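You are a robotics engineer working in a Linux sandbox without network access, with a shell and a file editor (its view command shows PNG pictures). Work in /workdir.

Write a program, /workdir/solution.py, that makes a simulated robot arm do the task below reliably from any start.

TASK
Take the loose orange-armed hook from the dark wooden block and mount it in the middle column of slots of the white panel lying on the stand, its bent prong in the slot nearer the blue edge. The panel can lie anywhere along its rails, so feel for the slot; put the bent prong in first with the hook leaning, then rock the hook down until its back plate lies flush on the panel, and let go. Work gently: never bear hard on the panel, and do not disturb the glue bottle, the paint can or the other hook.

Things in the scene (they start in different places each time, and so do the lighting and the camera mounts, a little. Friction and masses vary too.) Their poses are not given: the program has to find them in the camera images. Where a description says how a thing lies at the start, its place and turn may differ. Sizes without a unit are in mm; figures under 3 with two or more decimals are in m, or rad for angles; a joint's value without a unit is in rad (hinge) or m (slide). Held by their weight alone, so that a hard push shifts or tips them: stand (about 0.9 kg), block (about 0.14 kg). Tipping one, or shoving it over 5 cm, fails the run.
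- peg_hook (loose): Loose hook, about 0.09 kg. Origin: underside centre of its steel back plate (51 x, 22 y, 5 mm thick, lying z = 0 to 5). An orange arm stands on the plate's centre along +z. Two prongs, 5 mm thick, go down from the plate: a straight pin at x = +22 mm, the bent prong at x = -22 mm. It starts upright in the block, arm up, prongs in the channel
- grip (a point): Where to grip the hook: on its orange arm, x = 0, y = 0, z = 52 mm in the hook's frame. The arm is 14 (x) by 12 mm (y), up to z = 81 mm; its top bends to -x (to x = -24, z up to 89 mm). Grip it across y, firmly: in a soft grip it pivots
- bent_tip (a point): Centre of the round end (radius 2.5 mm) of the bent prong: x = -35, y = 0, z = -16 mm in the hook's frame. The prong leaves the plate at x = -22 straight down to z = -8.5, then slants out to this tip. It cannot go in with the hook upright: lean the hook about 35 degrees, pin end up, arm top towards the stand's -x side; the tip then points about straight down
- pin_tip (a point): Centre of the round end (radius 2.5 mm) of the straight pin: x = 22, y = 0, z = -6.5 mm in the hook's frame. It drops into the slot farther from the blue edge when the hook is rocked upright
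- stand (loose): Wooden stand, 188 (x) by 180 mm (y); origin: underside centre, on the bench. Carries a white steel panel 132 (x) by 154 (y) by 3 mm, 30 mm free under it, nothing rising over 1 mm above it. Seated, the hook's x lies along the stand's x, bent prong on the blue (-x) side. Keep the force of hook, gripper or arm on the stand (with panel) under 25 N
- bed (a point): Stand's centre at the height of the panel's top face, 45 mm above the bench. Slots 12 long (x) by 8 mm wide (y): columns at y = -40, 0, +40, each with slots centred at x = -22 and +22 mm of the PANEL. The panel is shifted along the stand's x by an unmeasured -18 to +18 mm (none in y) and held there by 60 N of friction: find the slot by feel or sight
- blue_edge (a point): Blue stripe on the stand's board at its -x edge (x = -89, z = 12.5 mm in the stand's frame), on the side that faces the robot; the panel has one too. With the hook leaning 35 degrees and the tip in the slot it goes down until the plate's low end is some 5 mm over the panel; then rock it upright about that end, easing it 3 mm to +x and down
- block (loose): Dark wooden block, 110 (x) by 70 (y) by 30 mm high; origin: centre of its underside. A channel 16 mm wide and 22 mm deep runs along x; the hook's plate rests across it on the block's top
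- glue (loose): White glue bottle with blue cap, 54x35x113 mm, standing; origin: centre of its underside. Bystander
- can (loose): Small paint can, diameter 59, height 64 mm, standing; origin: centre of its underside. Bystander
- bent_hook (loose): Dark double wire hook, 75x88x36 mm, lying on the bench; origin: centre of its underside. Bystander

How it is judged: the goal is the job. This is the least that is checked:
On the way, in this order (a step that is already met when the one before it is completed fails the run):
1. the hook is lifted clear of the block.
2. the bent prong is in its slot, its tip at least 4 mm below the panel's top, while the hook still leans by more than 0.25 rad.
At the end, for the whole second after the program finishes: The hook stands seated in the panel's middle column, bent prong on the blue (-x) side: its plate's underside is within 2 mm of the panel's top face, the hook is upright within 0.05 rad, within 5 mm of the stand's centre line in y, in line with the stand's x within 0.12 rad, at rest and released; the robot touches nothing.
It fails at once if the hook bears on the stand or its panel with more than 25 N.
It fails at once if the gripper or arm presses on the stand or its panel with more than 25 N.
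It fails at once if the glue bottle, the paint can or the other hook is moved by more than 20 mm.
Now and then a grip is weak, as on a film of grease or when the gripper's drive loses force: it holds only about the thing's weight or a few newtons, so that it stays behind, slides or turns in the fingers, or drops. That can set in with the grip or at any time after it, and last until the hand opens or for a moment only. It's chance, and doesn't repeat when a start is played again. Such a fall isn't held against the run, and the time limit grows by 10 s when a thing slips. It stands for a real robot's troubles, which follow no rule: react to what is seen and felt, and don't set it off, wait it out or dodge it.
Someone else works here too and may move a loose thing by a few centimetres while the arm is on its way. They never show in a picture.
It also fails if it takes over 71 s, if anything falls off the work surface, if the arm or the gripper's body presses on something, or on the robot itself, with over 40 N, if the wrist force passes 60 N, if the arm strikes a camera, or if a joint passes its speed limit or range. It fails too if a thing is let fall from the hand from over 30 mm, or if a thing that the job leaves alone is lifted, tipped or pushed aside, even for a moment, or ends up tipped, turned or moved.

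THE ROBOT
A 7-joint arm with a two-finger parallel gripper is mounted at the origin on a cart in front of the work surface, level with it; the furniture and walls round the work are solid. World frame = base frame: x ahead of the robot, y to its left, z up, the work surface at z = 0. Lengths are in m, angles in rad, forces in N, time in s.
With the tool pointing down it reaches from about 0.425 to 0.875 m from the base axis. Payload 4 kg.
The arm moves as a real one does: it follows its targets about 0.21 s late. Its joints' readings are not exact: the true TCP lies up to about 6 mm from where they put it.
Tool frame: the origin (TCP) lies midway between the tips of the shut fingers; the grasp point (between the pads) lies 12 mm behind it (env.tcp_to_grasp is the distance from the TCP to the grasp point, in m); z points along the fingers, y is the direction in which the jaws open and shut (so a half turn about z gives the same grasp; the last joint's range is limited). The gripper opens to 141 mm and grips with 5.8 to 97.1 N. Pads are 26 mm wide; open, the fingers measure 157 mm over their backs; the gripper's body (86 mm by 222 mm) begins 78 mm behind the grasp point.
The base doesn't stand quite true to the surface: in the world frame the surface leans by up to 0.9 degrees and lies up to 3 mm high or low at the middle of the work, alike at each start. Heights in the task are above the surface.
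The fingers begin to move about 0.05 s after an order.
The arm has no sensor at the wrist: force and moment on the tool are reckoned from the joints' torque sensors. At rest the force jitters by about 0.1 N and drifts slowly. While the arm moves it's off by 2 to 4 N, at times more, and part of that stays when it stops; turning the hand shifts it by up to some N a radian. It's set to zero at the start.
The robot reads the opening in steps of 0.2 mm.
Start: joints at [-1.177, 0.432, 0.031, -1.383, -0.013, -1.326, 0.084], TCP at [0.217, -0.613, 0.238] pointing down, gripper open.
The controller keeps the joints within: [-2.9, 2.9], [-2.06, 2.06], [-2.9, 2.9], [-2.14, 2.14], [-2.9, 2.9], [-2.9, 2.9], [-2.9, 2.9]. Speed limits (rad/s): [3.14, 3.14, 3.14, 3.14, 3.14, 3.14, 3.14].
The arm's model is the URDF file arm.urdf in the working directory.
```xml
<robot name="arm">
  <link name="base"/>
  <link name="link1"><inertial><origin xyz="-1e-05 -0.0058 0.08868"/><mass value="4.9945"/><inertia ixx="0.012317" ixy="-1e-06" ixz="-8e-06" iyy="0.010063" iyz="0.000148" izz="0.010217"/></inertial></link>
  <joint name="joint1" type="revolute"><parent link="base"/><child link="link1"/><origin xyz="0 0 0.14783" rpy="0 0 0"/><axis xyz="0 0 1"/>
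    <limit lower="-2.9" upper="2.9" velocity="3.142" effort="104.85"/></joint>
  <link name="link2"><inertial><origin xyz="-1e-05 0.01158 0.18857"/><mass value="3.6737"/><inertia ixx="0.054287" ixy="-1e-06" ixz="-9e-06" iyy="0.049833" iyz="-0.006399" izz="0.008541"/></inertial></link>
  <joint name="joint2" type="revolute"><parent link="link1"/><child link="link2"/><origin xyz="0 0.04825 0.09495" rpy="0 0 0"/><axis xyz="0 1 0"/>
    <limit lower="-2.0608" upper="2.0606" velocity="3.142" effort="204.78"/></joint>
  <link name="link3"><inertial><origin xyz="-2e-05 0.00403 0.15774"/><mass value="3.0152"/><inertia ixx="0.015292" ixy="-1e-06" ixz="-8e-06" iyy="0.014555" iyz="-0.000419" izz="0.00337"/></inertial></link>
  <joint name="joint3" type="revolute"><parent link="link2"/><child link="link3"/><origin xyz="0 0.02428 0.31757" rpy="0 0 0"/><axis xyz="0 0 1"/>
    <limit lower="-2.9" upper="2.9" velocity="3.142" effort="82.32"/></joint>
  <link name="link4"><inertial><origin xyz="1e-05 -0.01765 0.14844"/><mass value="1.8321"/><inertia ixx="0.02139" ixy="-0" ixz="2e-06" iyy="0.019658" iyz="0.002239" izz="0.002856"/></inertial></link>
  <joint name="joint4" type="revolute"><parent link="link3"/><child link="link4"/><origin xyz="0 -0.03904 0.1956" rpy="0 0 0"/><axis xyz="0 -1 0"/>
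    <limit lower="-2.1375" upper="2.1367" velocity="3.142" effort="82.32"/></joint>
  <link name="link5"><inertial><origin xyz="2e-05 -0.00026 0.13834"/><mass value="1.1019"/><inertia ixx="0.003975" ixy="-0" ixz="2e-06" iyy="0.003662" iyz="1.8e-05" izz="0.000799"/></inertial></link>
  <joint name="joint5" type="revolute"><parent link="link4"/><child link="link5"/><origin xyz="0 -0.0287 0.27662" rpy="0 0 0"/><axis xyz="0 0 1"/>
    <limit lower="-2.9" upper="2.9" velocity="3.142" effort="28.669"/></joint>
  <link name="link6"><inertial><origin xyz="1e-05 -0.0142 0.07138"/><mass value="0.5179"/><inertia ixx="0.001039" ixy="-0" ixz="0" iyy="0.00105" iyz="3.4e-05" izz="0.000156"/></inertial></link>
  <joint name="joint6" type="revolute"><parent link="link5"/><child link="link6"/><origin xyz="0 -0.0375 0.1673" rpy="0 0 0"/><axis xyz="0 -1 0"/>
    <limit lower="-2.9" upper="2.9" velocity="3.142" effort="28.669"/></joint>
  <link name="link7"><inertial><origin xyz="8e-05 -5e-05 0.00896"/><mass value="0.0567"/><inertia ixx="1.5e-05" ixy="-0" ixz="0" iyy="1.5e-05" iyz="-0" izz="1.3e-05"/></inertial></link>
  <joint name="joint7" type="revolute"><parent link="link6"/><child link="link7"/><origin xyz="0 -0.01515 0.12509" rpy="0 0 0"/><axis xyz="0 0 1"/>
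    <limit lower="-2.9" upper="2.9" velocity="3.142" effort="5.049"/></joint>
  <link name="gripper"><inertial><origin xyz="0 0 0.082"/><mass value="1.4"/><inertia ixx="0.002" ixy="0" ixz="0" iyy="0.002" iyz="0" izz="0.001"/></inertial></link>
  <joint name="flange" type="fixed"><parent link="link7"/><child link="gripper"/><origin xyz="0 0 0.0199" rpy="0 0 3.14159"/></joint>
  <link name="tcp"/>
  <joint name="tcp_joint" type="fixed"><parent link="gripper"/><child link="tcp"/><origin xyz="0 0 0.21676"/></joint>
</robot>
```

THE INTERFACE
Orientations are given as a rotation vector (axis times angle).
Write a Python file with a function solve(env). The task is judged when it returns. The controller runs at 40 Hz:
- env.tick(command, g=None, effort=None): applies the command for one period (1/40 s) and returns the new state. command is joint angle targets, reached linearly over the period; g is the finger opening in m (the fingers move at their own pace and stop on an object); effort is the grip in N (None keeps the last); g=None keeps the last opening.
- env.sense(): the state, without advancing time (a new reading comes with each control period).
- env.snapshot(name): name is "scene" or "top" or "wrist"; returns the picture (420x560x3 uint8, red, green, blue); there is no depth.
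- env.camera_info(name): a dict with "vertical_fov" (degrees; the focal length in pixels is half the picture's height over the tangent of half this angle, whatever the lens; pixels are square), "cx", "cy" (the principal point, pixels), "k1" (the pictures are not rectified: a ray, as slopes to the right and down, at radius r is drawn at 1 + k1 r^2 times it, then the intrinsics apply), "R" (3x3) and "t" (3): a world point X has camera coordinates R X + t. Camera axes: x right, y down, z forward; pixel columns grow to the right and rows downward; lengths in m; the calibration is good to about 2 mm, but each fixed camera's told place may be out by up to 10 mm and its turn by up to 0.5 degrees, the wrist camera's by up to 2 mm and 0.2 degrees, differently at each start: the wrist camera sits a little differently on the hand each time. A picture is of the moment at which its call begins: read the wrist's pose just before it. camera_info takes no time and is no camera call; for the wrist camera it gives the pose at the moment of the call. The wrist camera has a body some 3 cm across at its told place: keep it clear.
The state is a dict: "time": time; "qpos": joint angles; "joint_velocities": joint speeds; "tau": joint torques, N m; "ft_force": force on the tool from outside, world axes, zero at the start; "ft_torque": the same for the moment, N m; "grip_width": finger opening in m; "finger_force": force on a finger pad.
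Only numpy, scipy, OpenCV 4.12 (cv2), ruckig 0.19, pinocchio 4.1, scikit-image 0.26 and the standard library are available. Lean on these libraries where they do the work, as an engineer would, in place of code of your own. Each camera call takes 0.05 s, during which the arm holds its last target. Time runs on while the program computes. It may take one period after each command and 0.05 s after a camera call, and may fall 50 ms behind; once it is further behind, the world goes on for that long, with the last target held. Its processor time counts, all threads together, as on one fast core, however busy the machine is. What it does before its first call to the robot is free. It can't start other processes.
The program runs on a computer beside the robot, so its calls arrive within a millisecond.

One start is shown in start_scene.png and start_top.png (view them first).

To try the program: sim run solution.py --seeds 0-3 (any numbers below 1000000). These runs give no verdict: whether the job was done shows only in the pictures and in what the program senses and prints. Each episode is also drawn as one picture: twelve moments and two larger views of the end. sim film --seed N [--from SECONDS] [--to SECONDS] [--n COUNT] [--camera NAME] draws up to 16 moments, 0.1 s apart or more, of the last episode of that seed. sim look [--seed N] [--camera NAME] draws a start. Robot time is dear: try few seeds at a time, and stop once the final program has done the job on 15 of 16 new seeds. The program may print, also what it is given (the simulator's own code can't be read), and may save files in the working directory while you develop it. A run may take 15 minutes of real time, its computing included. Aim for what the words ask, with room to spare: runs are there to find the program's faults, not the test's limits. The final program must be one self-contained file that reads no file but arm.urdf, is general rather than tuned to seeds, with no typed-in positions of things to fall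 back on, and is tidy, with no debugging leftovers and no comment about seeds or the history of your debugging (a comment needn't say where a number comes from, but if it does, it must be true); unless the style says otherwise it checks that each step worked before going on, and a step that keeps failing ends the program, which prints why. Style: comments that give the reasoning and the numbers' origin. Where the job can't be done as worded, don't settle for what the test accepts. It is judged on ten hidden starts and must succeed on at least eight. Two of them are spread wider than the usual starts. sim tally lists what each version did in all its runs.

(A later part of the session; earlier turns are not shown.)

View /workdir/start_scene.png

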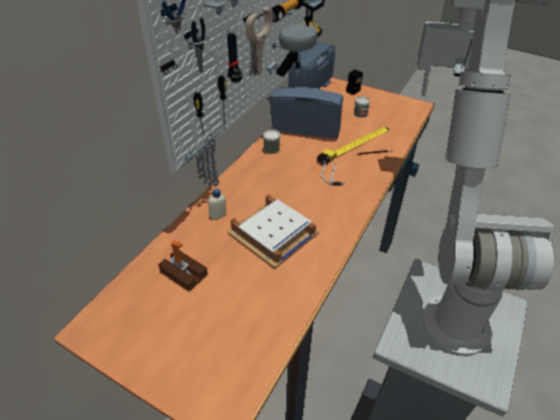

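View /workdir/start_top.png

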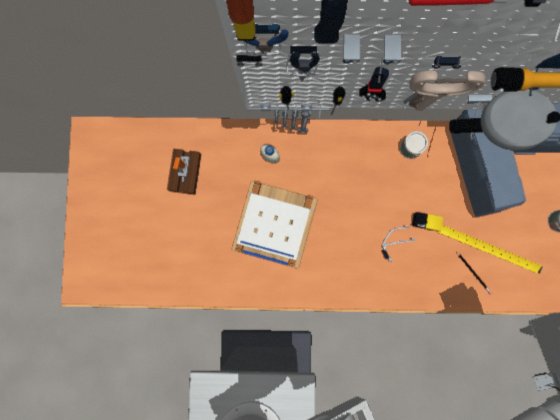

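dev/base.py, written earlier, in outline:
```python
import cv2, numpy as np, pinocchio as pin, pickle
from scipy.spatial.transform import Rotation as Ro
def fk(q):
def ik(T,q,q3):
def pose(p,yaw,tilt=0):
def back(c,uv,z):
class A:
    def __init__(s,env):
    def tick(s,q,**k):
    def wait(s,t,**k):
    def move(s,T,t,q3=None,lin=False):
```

```bash
cd /workdir; cat > dev/z.py <<'E'
import pickle,cv2,numpy as np,sys
sys.path.insert(0,'dev');from base import *
np.set_printoptions(precision=2,suppress=True,linewidth=200)
rows=[]
for fn in ['dev/d_570.pkl','dev/d_587.pkl']:
    log,pics=pickle.load(open(fn,'rb'))
    rows.append(np.hstack([cv2.resize((255*(p[4][165:300,230:295,::-1]/255.)**.7).astype(np.uint8),None,fx=6,fy=6,interpolation=cv2.INTER_NEAREST) for p in pics if p[1]=='wrist' and p[0] in('h2','h3','h5','p1','p2')]))
    print(fn)
    for i,(q,s) in enumerate(log):
        if i%12==0 or (abs(s['time']-{'dev/d_570.pkl':23.8,'dev/d_587.pkl':25.1}[fn])<.5 and i%2==0) or (10.1<s['time']<10.8 and i%3==0):
            a,b=fk(q),fk(s['qpos']);print('%.2f'%s['time'],b[:3,3]*1e3,(a-b)[:3,3]*1e3,s['ft_force'],s['ft_torque'],round(s['finger_force'],1),round(s['grip_width'],4))
cv2.imwrite('m.png',np.vstack(rows))
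E
python3 dev/z.py
```

View /workdir/m.png

```text
dev/d_570.pkl
0.12 [ 217.37 -612.84  238.31] [ 0.01  0.04 -0.04] [ 0.03 -0.04  0.  ] [-0.01 -0.   -0.01] 0.0 0.1406
0.42 [ 217.95 -612.53  239.41] [ 4.49  8.9  -0.78] [-0.26 -0.48 -0.33] [-0.06  0.03 -0.02] 0.0 0.1406
0.72 [ 229.51 -592.03  239.92] [17.12 32.3   0.45] [-1.03 -0.51 -0.98] [-0.02  0.16  0.01] 0.0 0.1406
1.02 [ 262.62 -534.2   242.4 ] [30.21 58.31  1.27] [-0.99 -0.05 -0.42] [0.02 0.21 0.02] 0.0 0.1406
1.32 [ 315.93 -440.61  246.45] [37.46 74.59  1.55] [-4.48 -0.34  0.13] [-0.04  0.7   0.08] 0.0 0.1406
1.62 [ 378.36 -328.71  250.63] [36.76 74.7   1.79] [-4.9  -0.31 -0.86] [-0.09  0.88  0.15] 0.0 0.1406
1.93 [ 433.7  -219.39  253.74] [30.77 54.92  2.22] [-6.28 -1.24 -1.14] [-0.31  1.14  0.23] 0.0 0.1406
2.23 [ 474.02 -141.93  256.57] [18.46 28.28  1.39] [-9.03 -2.08 -0.96] [-0.45  1.56  0.38] 0.0 0.1406
2.52 [ 494.45 -104.72  258.36] [5.48 4.59 0.13] [-8.69 -3.29 -1.  ] [-0.64  1.48  0.37] 0.0 0.1406
2.83 [ 499.25 -100.    258.44] [ 1.84  9.4  -1.8 ] [-8.56 -3.91 -0.87] [-0.71  1.47  0.36] 0.0 0.1406
3.12 [506.11 -72.96 254.59] [  3.47  55.98 -12.55] [-7.93 -5.   -1.3 ] [-0.84  1.37  0.29] 0.0 0.1406
3.42 [518.09  22.41 235.03] [  6.06  87.   -18.04] [-8.85 -3.68 -0.4 ] [-0.64  1.5   0.34] 0.0 0.1406
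3.73 [530.76 147.29 209.81] [  5.74  69.22 -14.06] [-7.89 -2.23 -1.26] [-0.44  1.34  0.27] 0.0 0.1406
4.03 [539.17 232.48 192.97] [ 1.5  20.17 -4.39] [-7.77  0.33 -0.38] [-0.06  1.32  0.29] 0.0 0.1406
4.33 [540.66 251.4  188.96] [ 0.05  1.65 -0.46] [-7.14 -1.06 -0.71] [-0.22  1.22  0.26] 0.0 0.1216
4.62 [540.91 252.48 188.76] [-0.19  0.58 -0.26] [-7.23 -1.39 -0.72] [-0.26  1.23  0.27] 0.0 0.0793
4.97 [540.98 252.4  188.69] [  2.4  -12.11  -0.19] [-7.54 -0.79 -0.89] [-0.2   1.28  0.28] 0.0 0.05
5.28 [548.14 219.33 187.34] [ 12.23 -60.36   1.16] [-8.25 -1.05 -0.28] [-0.24  1.37  0.28] 0.0 0.05
5.58 [571.23 118.15 187.47] [ 16.32 -89.34   1.03] [-8.07 -1.69 -0.11] [-0.37  1.35  0.32] 0.0 0.05
5.88 [597.51 -13.74 188.8 ] [ 11.81 -61.66  -0.3 ] [-6.07 -6.24 -1.25] [-0.84  1.19  0.35] 0.0 0.05
6.17 [611.53 -93.41 188.66] [  4.28 -13.06  -0.16] [-8.81 -4.81 -0.61] [-0.74  1.49  0.4 ] 0.0 0.05
6.47 [ 615.2  -107.44  188.76] [ 0.63  0.85 -0.26] [-8.85 -4.12 -0.7 ] [-0.73  1.5   0.39] 0.0 0.05
6.78 [ 615.77 -106.9   188.71] [ 0.07  0.31 -0.21] [-8.97 -4.11 -0.73] [-0.72  1.51  0.41] 0.0 0.05
7.17 [ 616.06 -106.19  187.63] [ 2.41 -0.41 -6.37] [-9.08 -4.03 -0.33] [-0.72  1.53  0.42] 0.0 0.05
7.47 [ 622.43 -105.25  172.79] [  6.18  -1.35 -19.4 ] [-8.38 -4.92 -0.79] [-0.89  1.42  0.37] 0.0 0.05
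7.78 [ 631.87 -106.28  145.64] [  3.64  -0.31 -11.26] [-8.06 -3.46 -1.26] [-0.65  1.37  0.37] 0.0 0.05
8.07 [ 635.9  -106.82  134.62] [-0.06  0.22 -1.12] [-8.08 -3.91 -0.59] [-0.7   1.37  0.37] 0.0 0.05
8.38 [ 635.99 -106.6   133.65] [-0.15  0.   -0.15] [-8.32 -4.08 -0.32] [-0.7   1.41  0.37] 0.0 0.05
8.72 [ 635.88 -106.55  133.29] [-0.04 -0.05 -3.44] [-8.24 -4.09 -0.01] [-0.7   1.41  0.38] 0.0 0.05
9.03 [ 635.9  -106.92  121.16] [ -0.06   0.33 -19.16] [-9.38 -4.9   0.26] [-0.84  1.59  0.43] 0.0 0.05
9.32 [ 635.67 -107.15   90.69] [  0.16   0.55 -16.54] [-9.19 -4.49  0.3 ] [-0.74  1.56  0.42] 0.0 0.05
9.62 [ 635.76 -106.59   72.75] [ 0.08 -0.   -2.25] [-9.13 -4.94 -0.53] [-0.85  1.57  0.41] 0.0 0.05
9.93 [ 635.94 -106.42   70.69] [-0.1  -0.18 -0.19] [-9.23 -5.49 -0.07] [-0.93  1.57  0.41] 0.0 0.05
10.20 [ 635.88 -106.43   70.48] [-0.05 -0.16  0.02] [-9.31 -5.52 -0.03] [-0.93  1.57  0.42] 0.0 0.05
10.28 [ 635.87 -106.44   70.46] [-0.04 -0.16  0.04] [-9.28 -5.56 -0.01] [-0.95  1.57  0.42] 0.0 0.0442
10.35 [ 635.87 -106.44   70.44] [-0.03 -0.16  0.06] [-9.28 -5.55 -0.02] [-0.93  1.57  0.41] 0.0 0.0346
10.43 [ 635.86 -106.44   70.43] [-0.03 -0.15  0.07] [-9.24 -5.53 -0.  ] [-0.94  1.57  0.41] 0.0 0.0241
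10.50 [ 636.55 -107.1    70.47] [-0.71  0.5   0.03] [-8.32 -6.61  0.  ] [-1.09  1.46  0.43] 0.2 0.0136
10.57 [ 636.52 -106.82   70.4 ] [-0.69  0.23  0.1 ] [-9.62 -5.29 -0.46] [-0.9   1.61  0.43] 59.9 0.0116
10.65 [ 636.52 -106.83   70.39] [-0.68  0.23  0.11] [-9.33 -5.19 -0.39] [-0.87  1.57  0.41] 59.9 0.0116
10.72 [ 636.52 -106.83   70.39] [-0.68  0.24  0.11] [-9.3  -5.17 -0.21] [-0.85  1.57  0.42] 59.9 0.0116
10.88 [ 636.41 -106.79   70.39] [-0.57  0.2   0.11] [-9.22 -5.27 -0.32] [-0.89  1.55  0.42] 59.9 0.0116
11.18 [ 635.98 -106.5    70.38] [-0.14 -0.09  0.12] [-9.31 -5.38 -0.82] [-0.93  1.54  0.42] 59.9 0.0116
11.53 [ 635.87 -106.42   70.38] [-0.03 -0.17  0.86] [-9.35 -5.36 -0.85] [-0.91  1.55  0.43] 59.9 0.0116
11.82 [ 633.82 -106.4    70.67] [ 2.01 -0.2  11.23] [-9.21 -5.2  -2.47] [-0.92  1.52  0.41] 59.9 0.0116
12.12 [ 635.05 -106.44   85.72] [ 0.79 -0.16  9.88] [-8.67 -5.03 -1.96] [-0.88  1.48  0.4 ] 59.9 0.0116
12.43 [ 635.81 -106.29   96.67] [ 0.02 -0.31  1.83] [-9.62 -4.35 -1.78] [-0.79  1.62  0.44] 59.9 0.0116
12.72 [ 635.81 -106.3    98.24] [ 0.03 -0.3   0.26] [-9.24 -4.22 -1.86] [-0.75  1.55  0.41] 59.9 0.0116
13.07 [ 635.87 -106.29   98.39] [-0.03 -0.3   0.44] [-9.1  -4.26 -1.85] [-0.76  1.53  0.41] 59.9 0.0116
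13.38 [ 635.66 -106.16  104.42] [ 0.17 -0.43 18.85] [-9.75 -4.45 -2.48] [-0.79  1.64  0.44] 59.9 0.0116
13.68 [ 636.18 -106.09  140.62] [-0.34 -0.51 30.09] [-9.54 -5.04 -1.98] [-0.9   1.63  0.43] 59.9 0.0116
13.97 [ 636.21 -106.48  178.87] [-0.37 -0.11  9.61] [-10.46  -4.04  -0.25] [-0.69  1.73  0.48] 59.9 0.0116
14.28 [ 635.39 -105.93  188.01] [-3.93 15.85  0.49] [-10.08  -5.25  -1.63] [-0.82  1.7   0.45] 59.9 0.0116
14.57 [625.57 -64.74 189.52] [-17.22  62.1   -1.02] [-9.21 -6.11 -1.58] [-0.95  1.57  0.41] 59.9 0.0116
14.88 [599.34  42.64 189.96] [-25.65  85.76  -1.46] [-7.96 -4.66 -1.68] [-0.74  1.34  0.31] 59.9 0.0116
15.18 [563.81 170.71 189.92] [-16.29  56.62  -1.42] [-8.71 -2.29 -2.08] [-0.48  1.43  0.31] 59.9 0.0116
15.47 [541.68 240.58 191.25] [-0.96 12.46 -2.75] [-8.5  -1.22 -1.71] [-0.31  1.42  0.28] 59.9 0.0116
15.78 [539.19 252.64 189.6 ] [ 1.53  0.41 -1.1 ] [-6.66 -2.01 -2.02] [-0.38  1.13  0.22] 59.9 0.0116
16.07 [540.01 253.29 188.61] [ 0.71 -0.23 -0.11] [-6.98 -1.67 -1.87] [-0.32  1.18  0.25] 59.9 0.0116
16.43 [542.89 253.33 188.44] [-1.9   0.18 -3.33] [-7.33 -1.04 -1.39] [-0.24  1.26  0.26] 59.9 0.0116
16.73 [543.28 251.76 178.96] [-1.07  3.79 -9.06] [-6.79 -1.12 -2.39] [-0.22  1.31  0.23] 59.9 0.0116
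17.02 [544.32 254.28 160.85] [ -0.38   4.15 -12.34] [-6.76 -2.23 -2.28] [-0.29  1.49  0.06] 59.9 0.0116
17.32 [543.49 261.28 142.51] [ 1.67 -0.8  -9.21] [-8.19 -0.57 -4.11] [-0.08  1.98 -0.02] 59.9 0.0116
17.62 [544.4  262.91 132.65] [ 1.03 -1.98 -2.74] [-7.24 -3.12 -6.18] [-0.35  2.24 -0.21] 59.9 0.0116
17.93 [545.37 261.38 130.31] [ 0.06 -0.45 -0.4 ] [-7.1  -2.66 -5.82] [-0.25  2.23 -0.16] 59.9 0.0116
18.38 [545.48 260.88 129.92] [-0.04  0.06 -0.01] [-6.89 -2.67 -5.59] [-0.23  2.18 -0.16] 59.9 0.0116
18.68 [545.58 260.61 129.65] [ 4.   -0.97  0.26] [-6.98 -2.16 -5.55] [-0.16  2.18 -0.13] 59.9 0.0116
18.98 [553.13 258.05 129.51] [ 7.52 -1.86  0.4 ] [-6.54 -3.09 -5.68] [-0.3   2.13 -0.2 ] 59.9 0.0116
19.27 [563.47 254.88 129.9 ] [ 2.89 -0.47  0.01] [-5.97 -2.16 -5.46] [-0.16  2.03 -0.12] 59.9 0.0116
19.57 [567.14 252.07 129.77] [-0.71  2.32  0.13] [-5.7  -1.83 -5.46] [-0.1   1.99 -0.1 ] 59.9 0.0116
19.88 [565.86 255.78 129.9 ] [ 0.57 -1.39  0.  ] [-6.   -2.   -5.02] [-0.13  1.98 -0.09] 59.9 0.0116
20.18 [565.66 256.04 129.6 ] [ 0.77 -1.65 -0.69] [-5.9  -1.76 -4.71] [-0.08  1.95 -0.07] 59.9 0.0116
20.48 [565.91 255.12 128.51] [ 0.53 -0.73 -0.81] [-5.54 -1.89 -4.8 ] [-0.1   1.92 -0.1 ] 59.9 0.0116
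20.77 [566.86 255.18 127.77] [-0.43 -0.79 -1.26] [-5.51 -1.76 -4.77] [-0.08  1.9  -0.08] 59.9 0.0116
21.07 [566.78 254.94 126.42] [-0.34 -0.56 -1.11] [-5.61 -1.8  -4.7 ] [-0.09  1.91 -0.07] 59.9 0.0116
21.38 [566.47 254.53 124.92] [-0.04 -0.14 -0.82] [-5.77 -1.6  -4.26] [-0.06  1.88 -0.06] 59.9 0.0116
21.68 [566.41 254.46 123.67] [ 0.02 -0.08 -0.76] [-5.65 -1.43 -4.76] [-0.04  1.92 -0.05] 59.9 0.0116
21.98 [566.4  254.45 122.46] [ 0.03 -0.06 -0.75] [-5.71 -1.3  -4.47] [-0.01  1.91 -0.03] 59.9 0.0116
22.27 [566.41 254.45 121.26] [ 0.03 -0.06 -0.75] [-5.81 -1.27 -4.59] [-0.    1.92 -0.03] 59.9 0.0116
22.57 [566.4  254.45 120.06] [ 0.03 -0.06 -0.75] [-5.63 -1.22 -4.52] [-0.01  1.89 -0.04] 59.9 0.0116
22.88 [566.4  254.45 118.86] [ 0.03 -0.06 -0.75] [-5.61 -1.02 -4.59] [ 0.02  1.89 -0.01] 59.9 0.0116
23.18 [566.4  254.45 117.65] [ 0.03 -0.06 -0.75] [-5.68 -1.44 -4.62] [-0.04  1.9  -0.05] 59.9 0.0116
23.32 [566.4  254.45 117.05] [ 0.04 -0.07 -0.74] [-5.73 -1.32 -4.56] [-0.03  1.9  -0.03] 59.9 0.0116
23.38 [566.4  254.46 116.85] [ 0.03 -0.07 -0.75] [-5.76 -1.31 -4.54] [-0.02  1.91 -0.04] 59.9 0.0116
23.43 [566.42 254.46 116.68] [ 0.01 -0.07 -0.77] [-5.86 -1.36 -4.07] [-0.03  1.91 -0.04] 59.9 0.0116
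23.48 [566.49 254.49 116.57] [-0.06 -0.1  -0.86] [-6.06 -1.38 -3.34] [-0.05  1.88 -0.04] 59.9 0.0116
23.52 [566.59 254.54 116.48] [-0.16 -0.15 -0.97] [-6.18 -1.35 -2.63] [-0.09  1.85 -0.06] 59.9 0.0116
23.57 [566.7  254.54 116.43] [-0.26 -0.15 -1.12] [-6.28 -1.33 -2.24] [-0.07  1.84 -0.05] 59.9 0.0116
23.62 [566.79 254.54 116.37] [-0.36 -0.15 -1.26] [-6.5  -1.38 -1.68] [-0.09  1.84 -0.06] 59.9 0.0116
23.68 [566.87 254.54 116.3 ] [-0.44 -0.15 -1.39] [-6.87 -1.39 -0.74] [-0.1   1.84 -0.08] 59.9 0.0116
23.73 [566.96 254.54 116.23] [-0.53 -0.15 -1.42] [-7.08 -1.39  0.13] [-0.13  1.81 -0.08] 59.9 0.0116
23.77 [567.04 254.53 116.16] [-0.61 -0.14 -1.35] [-7.33 -1.32  1.04] [-0.15  1.8  -0.08] 59.9 0.0116
23.82 [567.12 254.53 116.11] [-0.69 -0.14 -1.3 ] [-7.45 -1.26  1.82] [-0.15  1.78 -0.08] 59.9 0.0116
23.88 [567.17 254.54 116.06] [-0.74 -0.15 -1.25] [-7.66 -1.26  2.48] [-0.17  1.76 -0.09] 59.9 0.0116
23.93 [567.22 254.55 116.04] [-0.78 -0.16 -1.23] [-7.75 -1.22  2.53] [-0.16  1.78 -0.08] 59.9 0.0116
23.98 [567.31 254.56 116.05] [-0.88 -0.17 -1.25] [-7.28 -1.35  1.91] [-0.18  1.68 -0.08] 59.9 0.0116
24.02 [567.49 254.55 116.09] [-1.05 -0.16 -1.28] [-6.64 -1.37  1.4 ] [-0.19  1.58 -0.07] 59.9 0.0116
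24.07 [567.63 254.54 116.12] [-1.19 -0.15 -1.31] [-6.21 -1.43  0.92] [-0.19  1.51 -0.07] 59.9 0.0116
24.12 [567.72 254.53 116.13] [-1.29 -0.14 -1.32] [-5.86 -1.46  0.91] [-0.18  1.42 -0.06] 59.9 0.0116
24.18 [567.77 254.49 116.13] [-1.34 -0.1  -1.32] [-5.61 -1.52  1.06] [-0.21  1.33 -0.06] 59.9 0.0116
24.27 [567.84 254.43 116.1 ] [-1.41 -0.04 -1.29] [-4.99 -1.4   1.4 ] [-0.17  1.14 -0.03] 59.9 0.0116
24.43 [567.87 254.37 116.09] [-1.43  0.02 -0.67] [-4.58 -1.41  1.46] [-0.15  1.01 -0.02] 59.9 0.0116
24.73 [567.42 253.27 116.3 ] [-0.98  1.12  5.35] [-5.02 -0.74 -1.66] [0.05 1.38 0.04] 59.9 0.0116
25.02 [565.06 250.62 122.41] [1.38 3.77 6.31] [-6.13 -2.28 -5.43] [-0.14  2.04 -0.13] 59.9 0.0116
25.32 [566.14 253.6  129.11] [0.29 0.79 0.8 ] [-6.47 -1.64 -5.22] [-0.08  2.08 -0.07] 59.9 0.0116
25.62 [566.3  254.34 129.82] [0.13 0.05 0.08] [-6.15 -1.97 -5.23] [-0.12  2.04 -0.1 ] 59.9 0.0116
dev/d_587.pkl
0.12 [ 217.37 -612.84  238.31] [ 0.    0.03 -0.04] [ 0.07  0.01 -0.  ] [ 0. -0.  0.] 0.0 0.1406
0.42 [ 217.95 -612.53  239.4 ] [ 4.49  8.9  -0.77] [ 0.06 -0.04 -0.45] [-0.   -0.02 -0.01] 0.0 0.1406
0.72 [ 229.52 -592.03  239.92] [17.12 32.3   0.44] [ 0.16  0.32 -1.05] [ 0.06 -0.11 -0.06] 0.0 0.1406
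1.02 [ 262.63 -534.2   242.41] [30.21 58.32  1.26] [ 1.13 -0.04  0.26] [ 0.03 -0.19 -0.06] 0.0 0.1406
1.32 [ 315.94 -440.61  246.45] [37.45 74.59  1.55] [ 2.18 -1.32  0.24] [-0.18 -0.31  0.03] 0.0 0.1406
1.62 [ 378.37 -328.7   250.62] [36.76 74.7   1.8 ] [ 2.66 -2.66 -0.63] [-0.36 -0.43  0.14] 0.0 0.1406
1.93 [ 433.71 -219.4   253.74] [30.76 54.93  2.21] [ 3.8  -0.42  0.08] [-0.07 -0.55  0.1 ] 0.0 0.1406
2.23 [ 474.02 -141.93  256.57] [18.45 28.28  1.39] [4.43 0.27 0.14] [ 0.02 -0.67  0.13] 0.0 0.1406
2.52 [ 494.45 -104.72  258.36] [5.48 4.59 0.13] [4.93 0.13 0.22] [-0.02 -0.75  0.17] 0.0 0.1406
2.83 [ 499.35 -100.33  258.44] [ 2.17  1.43 -1.8 ] [ 4.32 -0.22  0.68] [-0.05 -0.65  0.16] 0.0 0.1406
3.12 [503.92 -98.41 252.46] [  9.51   8.16 -10.43] [ 4.05 -0.61  1.14] [-0.12 -0.6   0.17] 0.0 0.1406
3.42 [520.24 -86.3  233.66] [ 13.62  10.91 -16.68] [ 6.67 -1.44  0.8 ] [-0.22 -0.96  0.28] 0.0 0.1406
3.73 [540.32 -70.65 209.26] [ 10.86   7.84 -13.51] [ 6.   -0.77  0.48] [-0.13 -0.88  0.24] 0.0 0.1406
4.03 [553.69 -61.04 192.89] [ 3.33  2.47 -4.31] [ 5.58 -0.15 -0.13] [-0.03 -0.85  0.21] 0.0 0.1406
4.33 [556.94 -58.68 188.94] [ 0.14  0.16 -0.44] [ 5.58 -0.98  0.5 ] [-0.16 -0.83  0.24] 0.0 0.1216
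4.62 [557.12 -58.46 188.6 ] [-0.04 -0.05 -0.1 ] [ 5.45 -0.94  0.46] [-0.15 -0.83  0.25] 0.0 0.0793
4.97 [557.38 -57.63 188.57] [-2.39 10.98 -0.07] [ 5.18 -1.56  0.42] [-0.21 -0.79  0.24] 0.0 0.05
5.28 [553.22 -24.61 187.76] [-11.58  53.56   0.74] [ 5.9  -2.73  1.14] [-0.39 -0.85  0.28] 0.0 0.05
5.58 [537.95  70.71 188.  ] [-17.68  79.24   0.5 ] [ 5.94 -1.12 -0.31] [-0.14 -0.9   0.25] 0.0 0.05
5.88 [513.46 188.82 188.75] [-10.3   58.01  -0.25] [4.3  0.01 0.93] [-0.05 -0.75  0.3 ] 0.0 0.05
6.17 [499.24 261.12 188.81] [-1.18 14.59 -0.31] [ 6.05  0.09 -0.93] [-0.02 -0.99  0.3 ] 0.0 0.05
6.47 [497.92 274.42 188.51] [ 0.12  1.41 -0.01] [ 5.84 -1.87  0.56] [-0.31 -0.88  0.32] 0.0 0.05
6.78 [498.25 275.14 188.5 ] [-0.21  0.69  0.  ] [ 6.02 -2.08  0.77] [-0.35 -0.9   0.33] 0.0 0.05
7.17 [498.02 276.09 187.67] [ 2.65 -0.26 -6.4 ] [ 6.35 -2.27  1.09] [-0.37 -0.95  0.35] 0.0 0.05
7.47 [504.86 277.89 173.03] [  5.95  -2.07 -19.65] [ 6.27 -1.29  0.45] [-0.21 -0.97  0.31] 0.0 0.05
7.78 [513.89 275.99 145.52] [  3.83  -0.16 -11.14] [ 6.36 -0.77 -1.44] [-0.05 -1.02  0.28] 0.0 0.05
8.07 [519.67 272.76 134.58] [-1.64  3.07 -1.08] [ 6.88 -1.11 -0.94] [-0.06 -1.09  0.26] 0.0 0.05
8.38 [519.26 275.79 133.61] [-1.22  0.04 -0.11] [ 6.86  0.42 -0.88] [ 0.1  -1.09  0.27] 0.0 0.05
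8.72 [518.16 276.33 133.33] [-0.12 -0.5  -3.48] [ 7.05  0.28 -0.73] [ 0.08 -1.12  0.27] 0.0 0.05
9.03 [517.1  276.85 121.14] [  0.93  -1.02 -19.14] [ 6.54 -0.41 -0.09] [-0.05 -1.03  0.29] 0.0 0.05
9.32 [517.15 277.1   90.7 ] [  0.89  -1.28 -16.55] [ 5.69 -0.87  0.3 ] [-0.15 -0.87  0.27] 0.0 0.05
9.62 [517.85 275.93  72.75] [ 0.19 -0.11 -2.25] [ 5.96 -1.36  0.71] [-0.24 -0.88  0.3 ] 0.0 0.05
9.93 [518.1  275.85  70.66] [-0.06 -0.02 -0.16] [ 6.27 -1.28  0.76] [-0.23 -0.94  0.31] 0.0 0.05
10.20 [518.06 275.82  70.46] [-0.02  0.01  0.04] [ 6.25 -1.22  0.72] [-0.22 -0.95  0.3 ] 0.0 0.05
10.28 [518.05 275.81  70.44] [-0.02  0.02  0.06] [ 6.17 -1.24  0.73] [-0.21 -0.94  0.3 ] 0.0 0.0442
10.35 [518.05 275.8   70.42] [-0.01  0.02  0.08] [ 6.25 -1.27  0.69] [-0.22 -0.94  0.3 ] 0.0 0.0346
10.43 [518.04 275.79  70.41] [-0.01  0.04  0.09] [ 6.2  -1.23  0.74] [-0.28 -0.92  0.31] 0.3 0.0241
10.50 [518.14 275.64  70.42] [-0.1   0.19  0.08] [ 6.31 -1.48  1.31] [-0.27 -0.92  0.31] 1.3 0.0136
10.57 [518.57 275.39  70.32] [-0.53  0.44  0.18] [ 6.36 -0.84 -0.44] [-0.14 -0.95  0.28] 59.6 0.0116
10.65 [518.55 275.19  70.28] [-0.51  0.64  0.22] [ 5.97 -1.14 -0.54] [-0.19 -0.91  0.27] 59.6 0.0116
10.72 [518.62 275.17  70.31] [-0.58  0.66  0.19] [ 6.01 -0.95 -0.49] [-0.15 -0.9   0.27] 59.6 0.0116
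10.88 [518.6  275.19  70.31] [-0.56  0.64  0.19] [ 5.94 -0.89 -0.45] [-0.14 -0.9   0.28] 59.6 0.0116
11.18 [518.27 275.81  70.31] [-0.24  0.02  0.19] [ 5.99 -0.76 -0.39] [-0.14 -0.9   0.27] 59.6 0.0116
11.53 [518.29 275.82  70.46] [-0.25  0.    0.79] [ 5.86 -0.65 -0.34] [-0.12 -0.87  0.27] 59.6 0.0116
11.82 [517.19 274.53  71.18] [ 0.85  1.3  10.71] [ 6.01 -0.5  -0.99] [-0.03 -0.92  0.27] 59.6 0.0116
12.12 [517.5  275.23  86.13] [0.53 0.59 9.47] [ 6.44 -0.44 -0.98] [-0.06 -1.    0.28] 59.6 0.0116
12.43 [518.02 275.72  96.82] [0.01 0.1  1.68] [ 6.5   0.11 -0.7 ] [ 0.02 -1.01  0.26] 59.6 0.0116
12.72 [518.04 275.68  98.39] [0.   0.14 0.11] [ 6.54  0.17 -0.82] [ 0.04 -1.01  0.26] 59.6 0.0116
13.07 [518.08 275.73  98.54] [-0.04  0.1   0.3 ] [ 6.51  0.12 -0.9 ] [ 0.03 -1.    0.26] 59.6 0.0116
13.38 [517.89 275.6  104.6 ] [ 0.14  0.23 18.67] [ 6.53  0.39 -0.91] [ 0.03 -1.    0.26] 59.6 0.0116
13.68 [518.18 276.09 140.73] [-0.14 -0.26 29.98] [ 5.83  0.71 -0.82] [ 0.07 -0.92  0.22] 59.6 0.0116
13.97 [518.34 275.99 178.94] [-0.31 -0.16  9.55] [ 6.37 -0.4  -0.6 ] [-0.06 -1.01  0.29] 59.6 0.0116
14.28 [517.83 274.97 187.94] [  2.   -14.5    0.56] [ 6.3  -0.25 -1.15] [-0.04 -0.98  0.28] 59.6 0.0116
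14.57 [522.82 237.68 189.29] [  6.5  -58.5   -0.79] [ 5.86  0.4  -0.13] [-0.02 -0.89  0.28] 59.6 0.0116
14.88 [535.76 137.82 189.39] [  7.79 -80.44  -0.89] [ 5.82 -0.14 -1.11] [-0.03 -0.85  0.24] 59.6 0.0116
15.18 [549.16  19.09 189.45] [  5.13 -53.69  -0.95] [ 6.28 -0.58 -0.97] [-0.08 -0.9   0.22] 59.6 0.0116
15.47 [553.88 -51.28 190.22] [ 3.21 -7.22 -1.72] [ 5.06 -1.87 -0.44] [-0.22 -0.78  0.21] 59.6 0.0116
15.78 [556.6  -59.13 189.17] [ 0.49  0.61 -0.67] [ 5.34 -0.88 -0.19] [-0.14 -0.78  0.23] 59.6 0.0116
16.07 [557.02 -58.7  188.74] [ 0.07  0.19 -0.24] [ 5.18 -0.95 -0.18] [-0.17 -0.76  0.24] 59.6 0.0116
16.43 [557.58 -58.34 188.34] [-0.28 -0.3  -3.23] [ 5.   -0.7   0.82] [-0.14 -0.72  0.22] 59.6 0.0116
16.73 [557.1  -58.47 179.52] [ 1.13 -0.69 -9.62] [ 5.41 -0.47 -0.21] [-0.11 -0.72  0.22] 59.6 0.0116
17.02 [558.87 -58.35 161.64] [  0.67  -1.56 -13.13] [ 4.56 -0.94 -0.22] [-0.19 -0.35  0.15] 59.6 0.0116
17.32 [560.31 -56.46 141.91] [ 0.16 -3.98 -8.61] [ 4.13 -0.83 -0.28] [-0.23 -0.06  0.11] 59.6 0.0116
17.62 [559.73 -56.95 131.03] [ 0.94 -3.61 -1.12] [ 4.74 -0.14 -0.73] [-0.09 -0.04  0.14] 59.6 0.0116
17.93 [560.57 -59.72 129.85] [ 0.11 -0.83  0.06] [ 4.98 -0.14 -0.48] [-0.1  -0.04  0.14] 59.6 0.0116
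18.38 [560.53 -61.58 129.9 ] [0.16 1.02 0.01] [ 5.17 -0.72 -0.51] [-0.18 -0.06  0.13] 59.6 0.0116
18.68 [560.74 -61.2  129.96] [ 4.28  0.98 -0.05] [ 4.9  -0.9  -0.56] [-0.21 -0.02  0.11] 59.6 0.0116
18.98 [568.48 -59.35 130.1 ] [ 8.09  0.02 -0.19] [ 4.59 -1.1  -0.27] [-0.24  0.02  0.09] 59.6 0.0116
19.27 [579.11 -58.99 129.89] [3.42 0.12 0.02] [ 4.54 -0.94 -0.84] [-0.2   0.06  0.1 ] 59.6 0.0116
19.57 [582.29 -58.87 129.83] [0.32 0.01 0.08] [ 4.44 -0.77 -0.6 ] [-0.19  0.07  0.1 ] 59.6 0.0116
19.88 [582.58 -58.77 129.87] [ 0.03 -0.09  0.04] [ 4.34 -0.75 -0.57] [-0.19  0.08  0.09] 59.6 0.0116
20.18 [582.74 -58.74 129.65] [-0.13 -0.12 -0.74] [ 4.36 -0.7  -0.52] [-0.18  0.08  0.1 ] 59.6 0.0116
20.48 [583.22 -58.73 128.88] [-0.61 -0.13 -1.18] [ 4.59 -0.51 -0.48] [-0.15  0.04  0.12] 59.6 0.0116
20.77 [583.76 -58.69 128.08] [-1.14 -0.17 -1.57] [ 4.44 -0.64 -0.46] [-0.17  0.06  0.1 ] 59.6 0.0116
21.07 [583.3  -58.63 126.55] [-0.68 -0.24 -1.25] [ 3.94 -0.52 -0.22] [-0.17  0.13  0.1 ] 59.6 0.0116
21.38 [582.73 -58.71 124.94] [-0.12 -0.15 -0.84] [ 3.77 -0.61 -0.04] [-0.18  0.14  0.08] 59.6 0.0116
21.68 [582.65 -58.74 123.67] [-0.03 -0.12 -0.76] [ 3.81 -0.26  0.24] [-0.13  0.12  0.11] 59.6 0.0116
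21.98 [582.65 -58.78 122.47] [-0.04 -0.08 -0.76] [ 3.85 -0.3   0.42] [-0.15  0.12  0.11] 59.6 0.0116
22.27 [582.61 -58.71 121.25] [ 0.   -0.15 -0.74] [ 4.03 -0.04  0.34] [-0.11  0.09  0.12] 59.6 0.0116
22.57 [582.63 -58.74 120.05] [-0.01 -0.12 -0.75] [ 4.03 -0.06  0.38] [-0.11  0.08  0.11] 59.6 0.0116
22.88 [582.66 -58.78 118.87] [-0.04 -0.08 -0.76] [ 4.35 -0.39  0.19] [-0.14  0.05  0.1 ] 59.6 0.0116
23.18 [582.63 -58.72 117.65] [-0.01 -0.14 -0.74] [ 4.16 -0.22  0.35] [-0.13  0.07  0.11] 59.6 0.0116
23.48 [582.66 -58.78 116.47] [-0.05 -0.08 -0.76] [ 4.14 -0.57  0.53] [-0.18  0.07  0.09] 59.6 0.0116
23.77 [582.63 -58.73 115.25] [-0.01 -0.14 -0.74] [ 3.89 -0.54  0.35] [-0.18  0.11  0.1 ] 59.6 0.0116
24.07 [582.6  -58.66 114.03] [ 0.01 -0.2  -0.72] [ 3.7  -0.46  0.44] [-0.17  0.14  0.1 ] 59.6 0.0116
24.38 [582.64 -58.75 112.85] [-0.03 -0.11 -0.75] [ 3.6  -0.44  0.46] [-0.16  0.16  0.1 ] 59.6 0.0116
24.62 [582.61 -58.69 111.84] [ 0.01 -0.18 -0.73] [ 3.81 -0.39  0.36] [-0.16  0.13  0.1 ] 59.6 0.0116
24.68 [582.61 -58.68 111.64] [ 0.   -0.18 -0.73] [ 3.82 -0.33  0.41] [-0.16  0.11  0.11] 59.6 0.0116
24.73 [582.62 -58.69 111.44] [-0.   -0.17 -0.73] [ 3.76 -0.37  0.46] [-0.15  0.13  0.1 ] 59.6 0.0116
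24.77 [582.65 -58.71 111.28] [-0.04 -0.16 -0.77] [ 3.67 -0.35  1.05] [-0.14  0.09  0.1 ] 59.6 0.0116
24.82 [582.75 -58.73 111.17] [-0.13 -0.13 -0.87] [ 3.56 -0.41  1.67] [-0.14  0.06  0.1 ] 59.6 0.0116
24.88 [582.85 -58.76 111.08] [-0.24 -0.1  -0.97] [ 3.32 -0.46  2.35] [-0.14  0.    0.09] 59.6 0.0116
24.93 [582.99 -58.78 111.  ] [-0.37 -0.08 -1.1 ] [ 3.18 -0.42  3.08] [-0.13 -0.04  0.1 ] 59.6 0.0116
24.98 [583.09 -58.84 110.95] [-0.48 -0.02 -1.24] [ 2.88 -0.16  3.66] [-0.06 -0.04  0.13] 59.6 0.0116
25.02 [583.2  -58.96 110.89] [-0.59  0.1  -1.38] [ 3.15 -0.37  4.35] [-0.09 -0.17  0.1 ] 59.6 0.0116
25.07 [583.33 -59.08 110.84] [-0.72  0.22 -1.33] [ 3.44 -0.31  4.95] [-0.07 -0.31  0.11] 59.6 0.0116
25.12 [583.45 -59.13 110.78] [-0.83  0.27 -1.27] [ 3.49 -0.2   5.69] [-0.04 -0.41  0.12] 59.6 0.0116
25.18 [583.55 -59.16 110.73] [-0.93  0.3  -1.22] [ 3.47 -0.24  6.25] [-0.06 -0.47  0.12] 59.6 0.0116
25.23 [583.62 -59.19 110.69] [-1.01  0.33 -1.18] [ 3.36 -0.36  6.66] [-0.08 -0.5   0.1 ] 59.6 0.0116
25.27 [583.68 -59.23 110.68] [-1.07  0.37 -1.17] [ 3.25 -0.38  6.8 ] [-0.09 -0.5   0.09] 59.6 0.0116
25.32 [583.73 -59.25 110.67] [-1.11  0.39 -1.17] [ 3.27 -0.54  6.76] [-0.12 -0.52  0.08] 59.6 0.0116
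25.38 [583.76 -59.27 110.68] [-1.15  0.41 -1.17] [ 3.35 -0.61  6.79] [-0.13 -0.53  0.07] 59.6 0.0116
25.43 [583.79 -59.29 110.68] [-1.18  0.43 -1.17] [ 3.39 -0.61  6.68] [-0.15 -0.54  0.07] 59.6 0.0116
25.48 [583.81 -59.3  110.68] [-1.2   0.44 -1.17] [ 3.51 -0.68  6.66] [-0.16 -0.56  0.07] 59.6 0.0116
25.52 [583.83 -59.29 110.68] [-1.21  0.43 -1.17] [ 3.52 -0.72  6.61] [-0.16 -0.55  0.06] 59.6 0.0116
25.62 [583.86 -59.27 110.68] [-1.24  0.41 -1.15] [ 3.58 -0.61  6.59] [-0.15 -0.55  0.07] 59.6 0.0116
25.93 [583.86 -59.3  110.69] [-1.25  0.44  3.62] [ 4.43 -0.15  6.7 ] [-0.1  -0.75  0.07] 59.6 0.0116
26.23 [578.94 -60.37 114.65] [ 3.67  1.51 10.46] [ 4.18 -0.46 -0.82] [-0.14  0.07  0.12] 59.6 0.0116
26.52 [581.53 -59.04 126.56] [1.08 0.18 3.33] [ 3.67 -0.64 -1.18] [-0.14  0.19  0.09] 59.6 0.0116
26.82 [582.31 -59.2  129.73] [0.31 0.34 0.18] [ 3.48 -0.2  -1.04] [-0.08  0.22  0.11] 59.6 0.0116
27.12 [582.49 -59.32 130.03] [ 0.12  0.46 -0.12] [ 3.42 -0.11 -1.01] [-0.07  0.23  0.11] 59.6 0.0116
```

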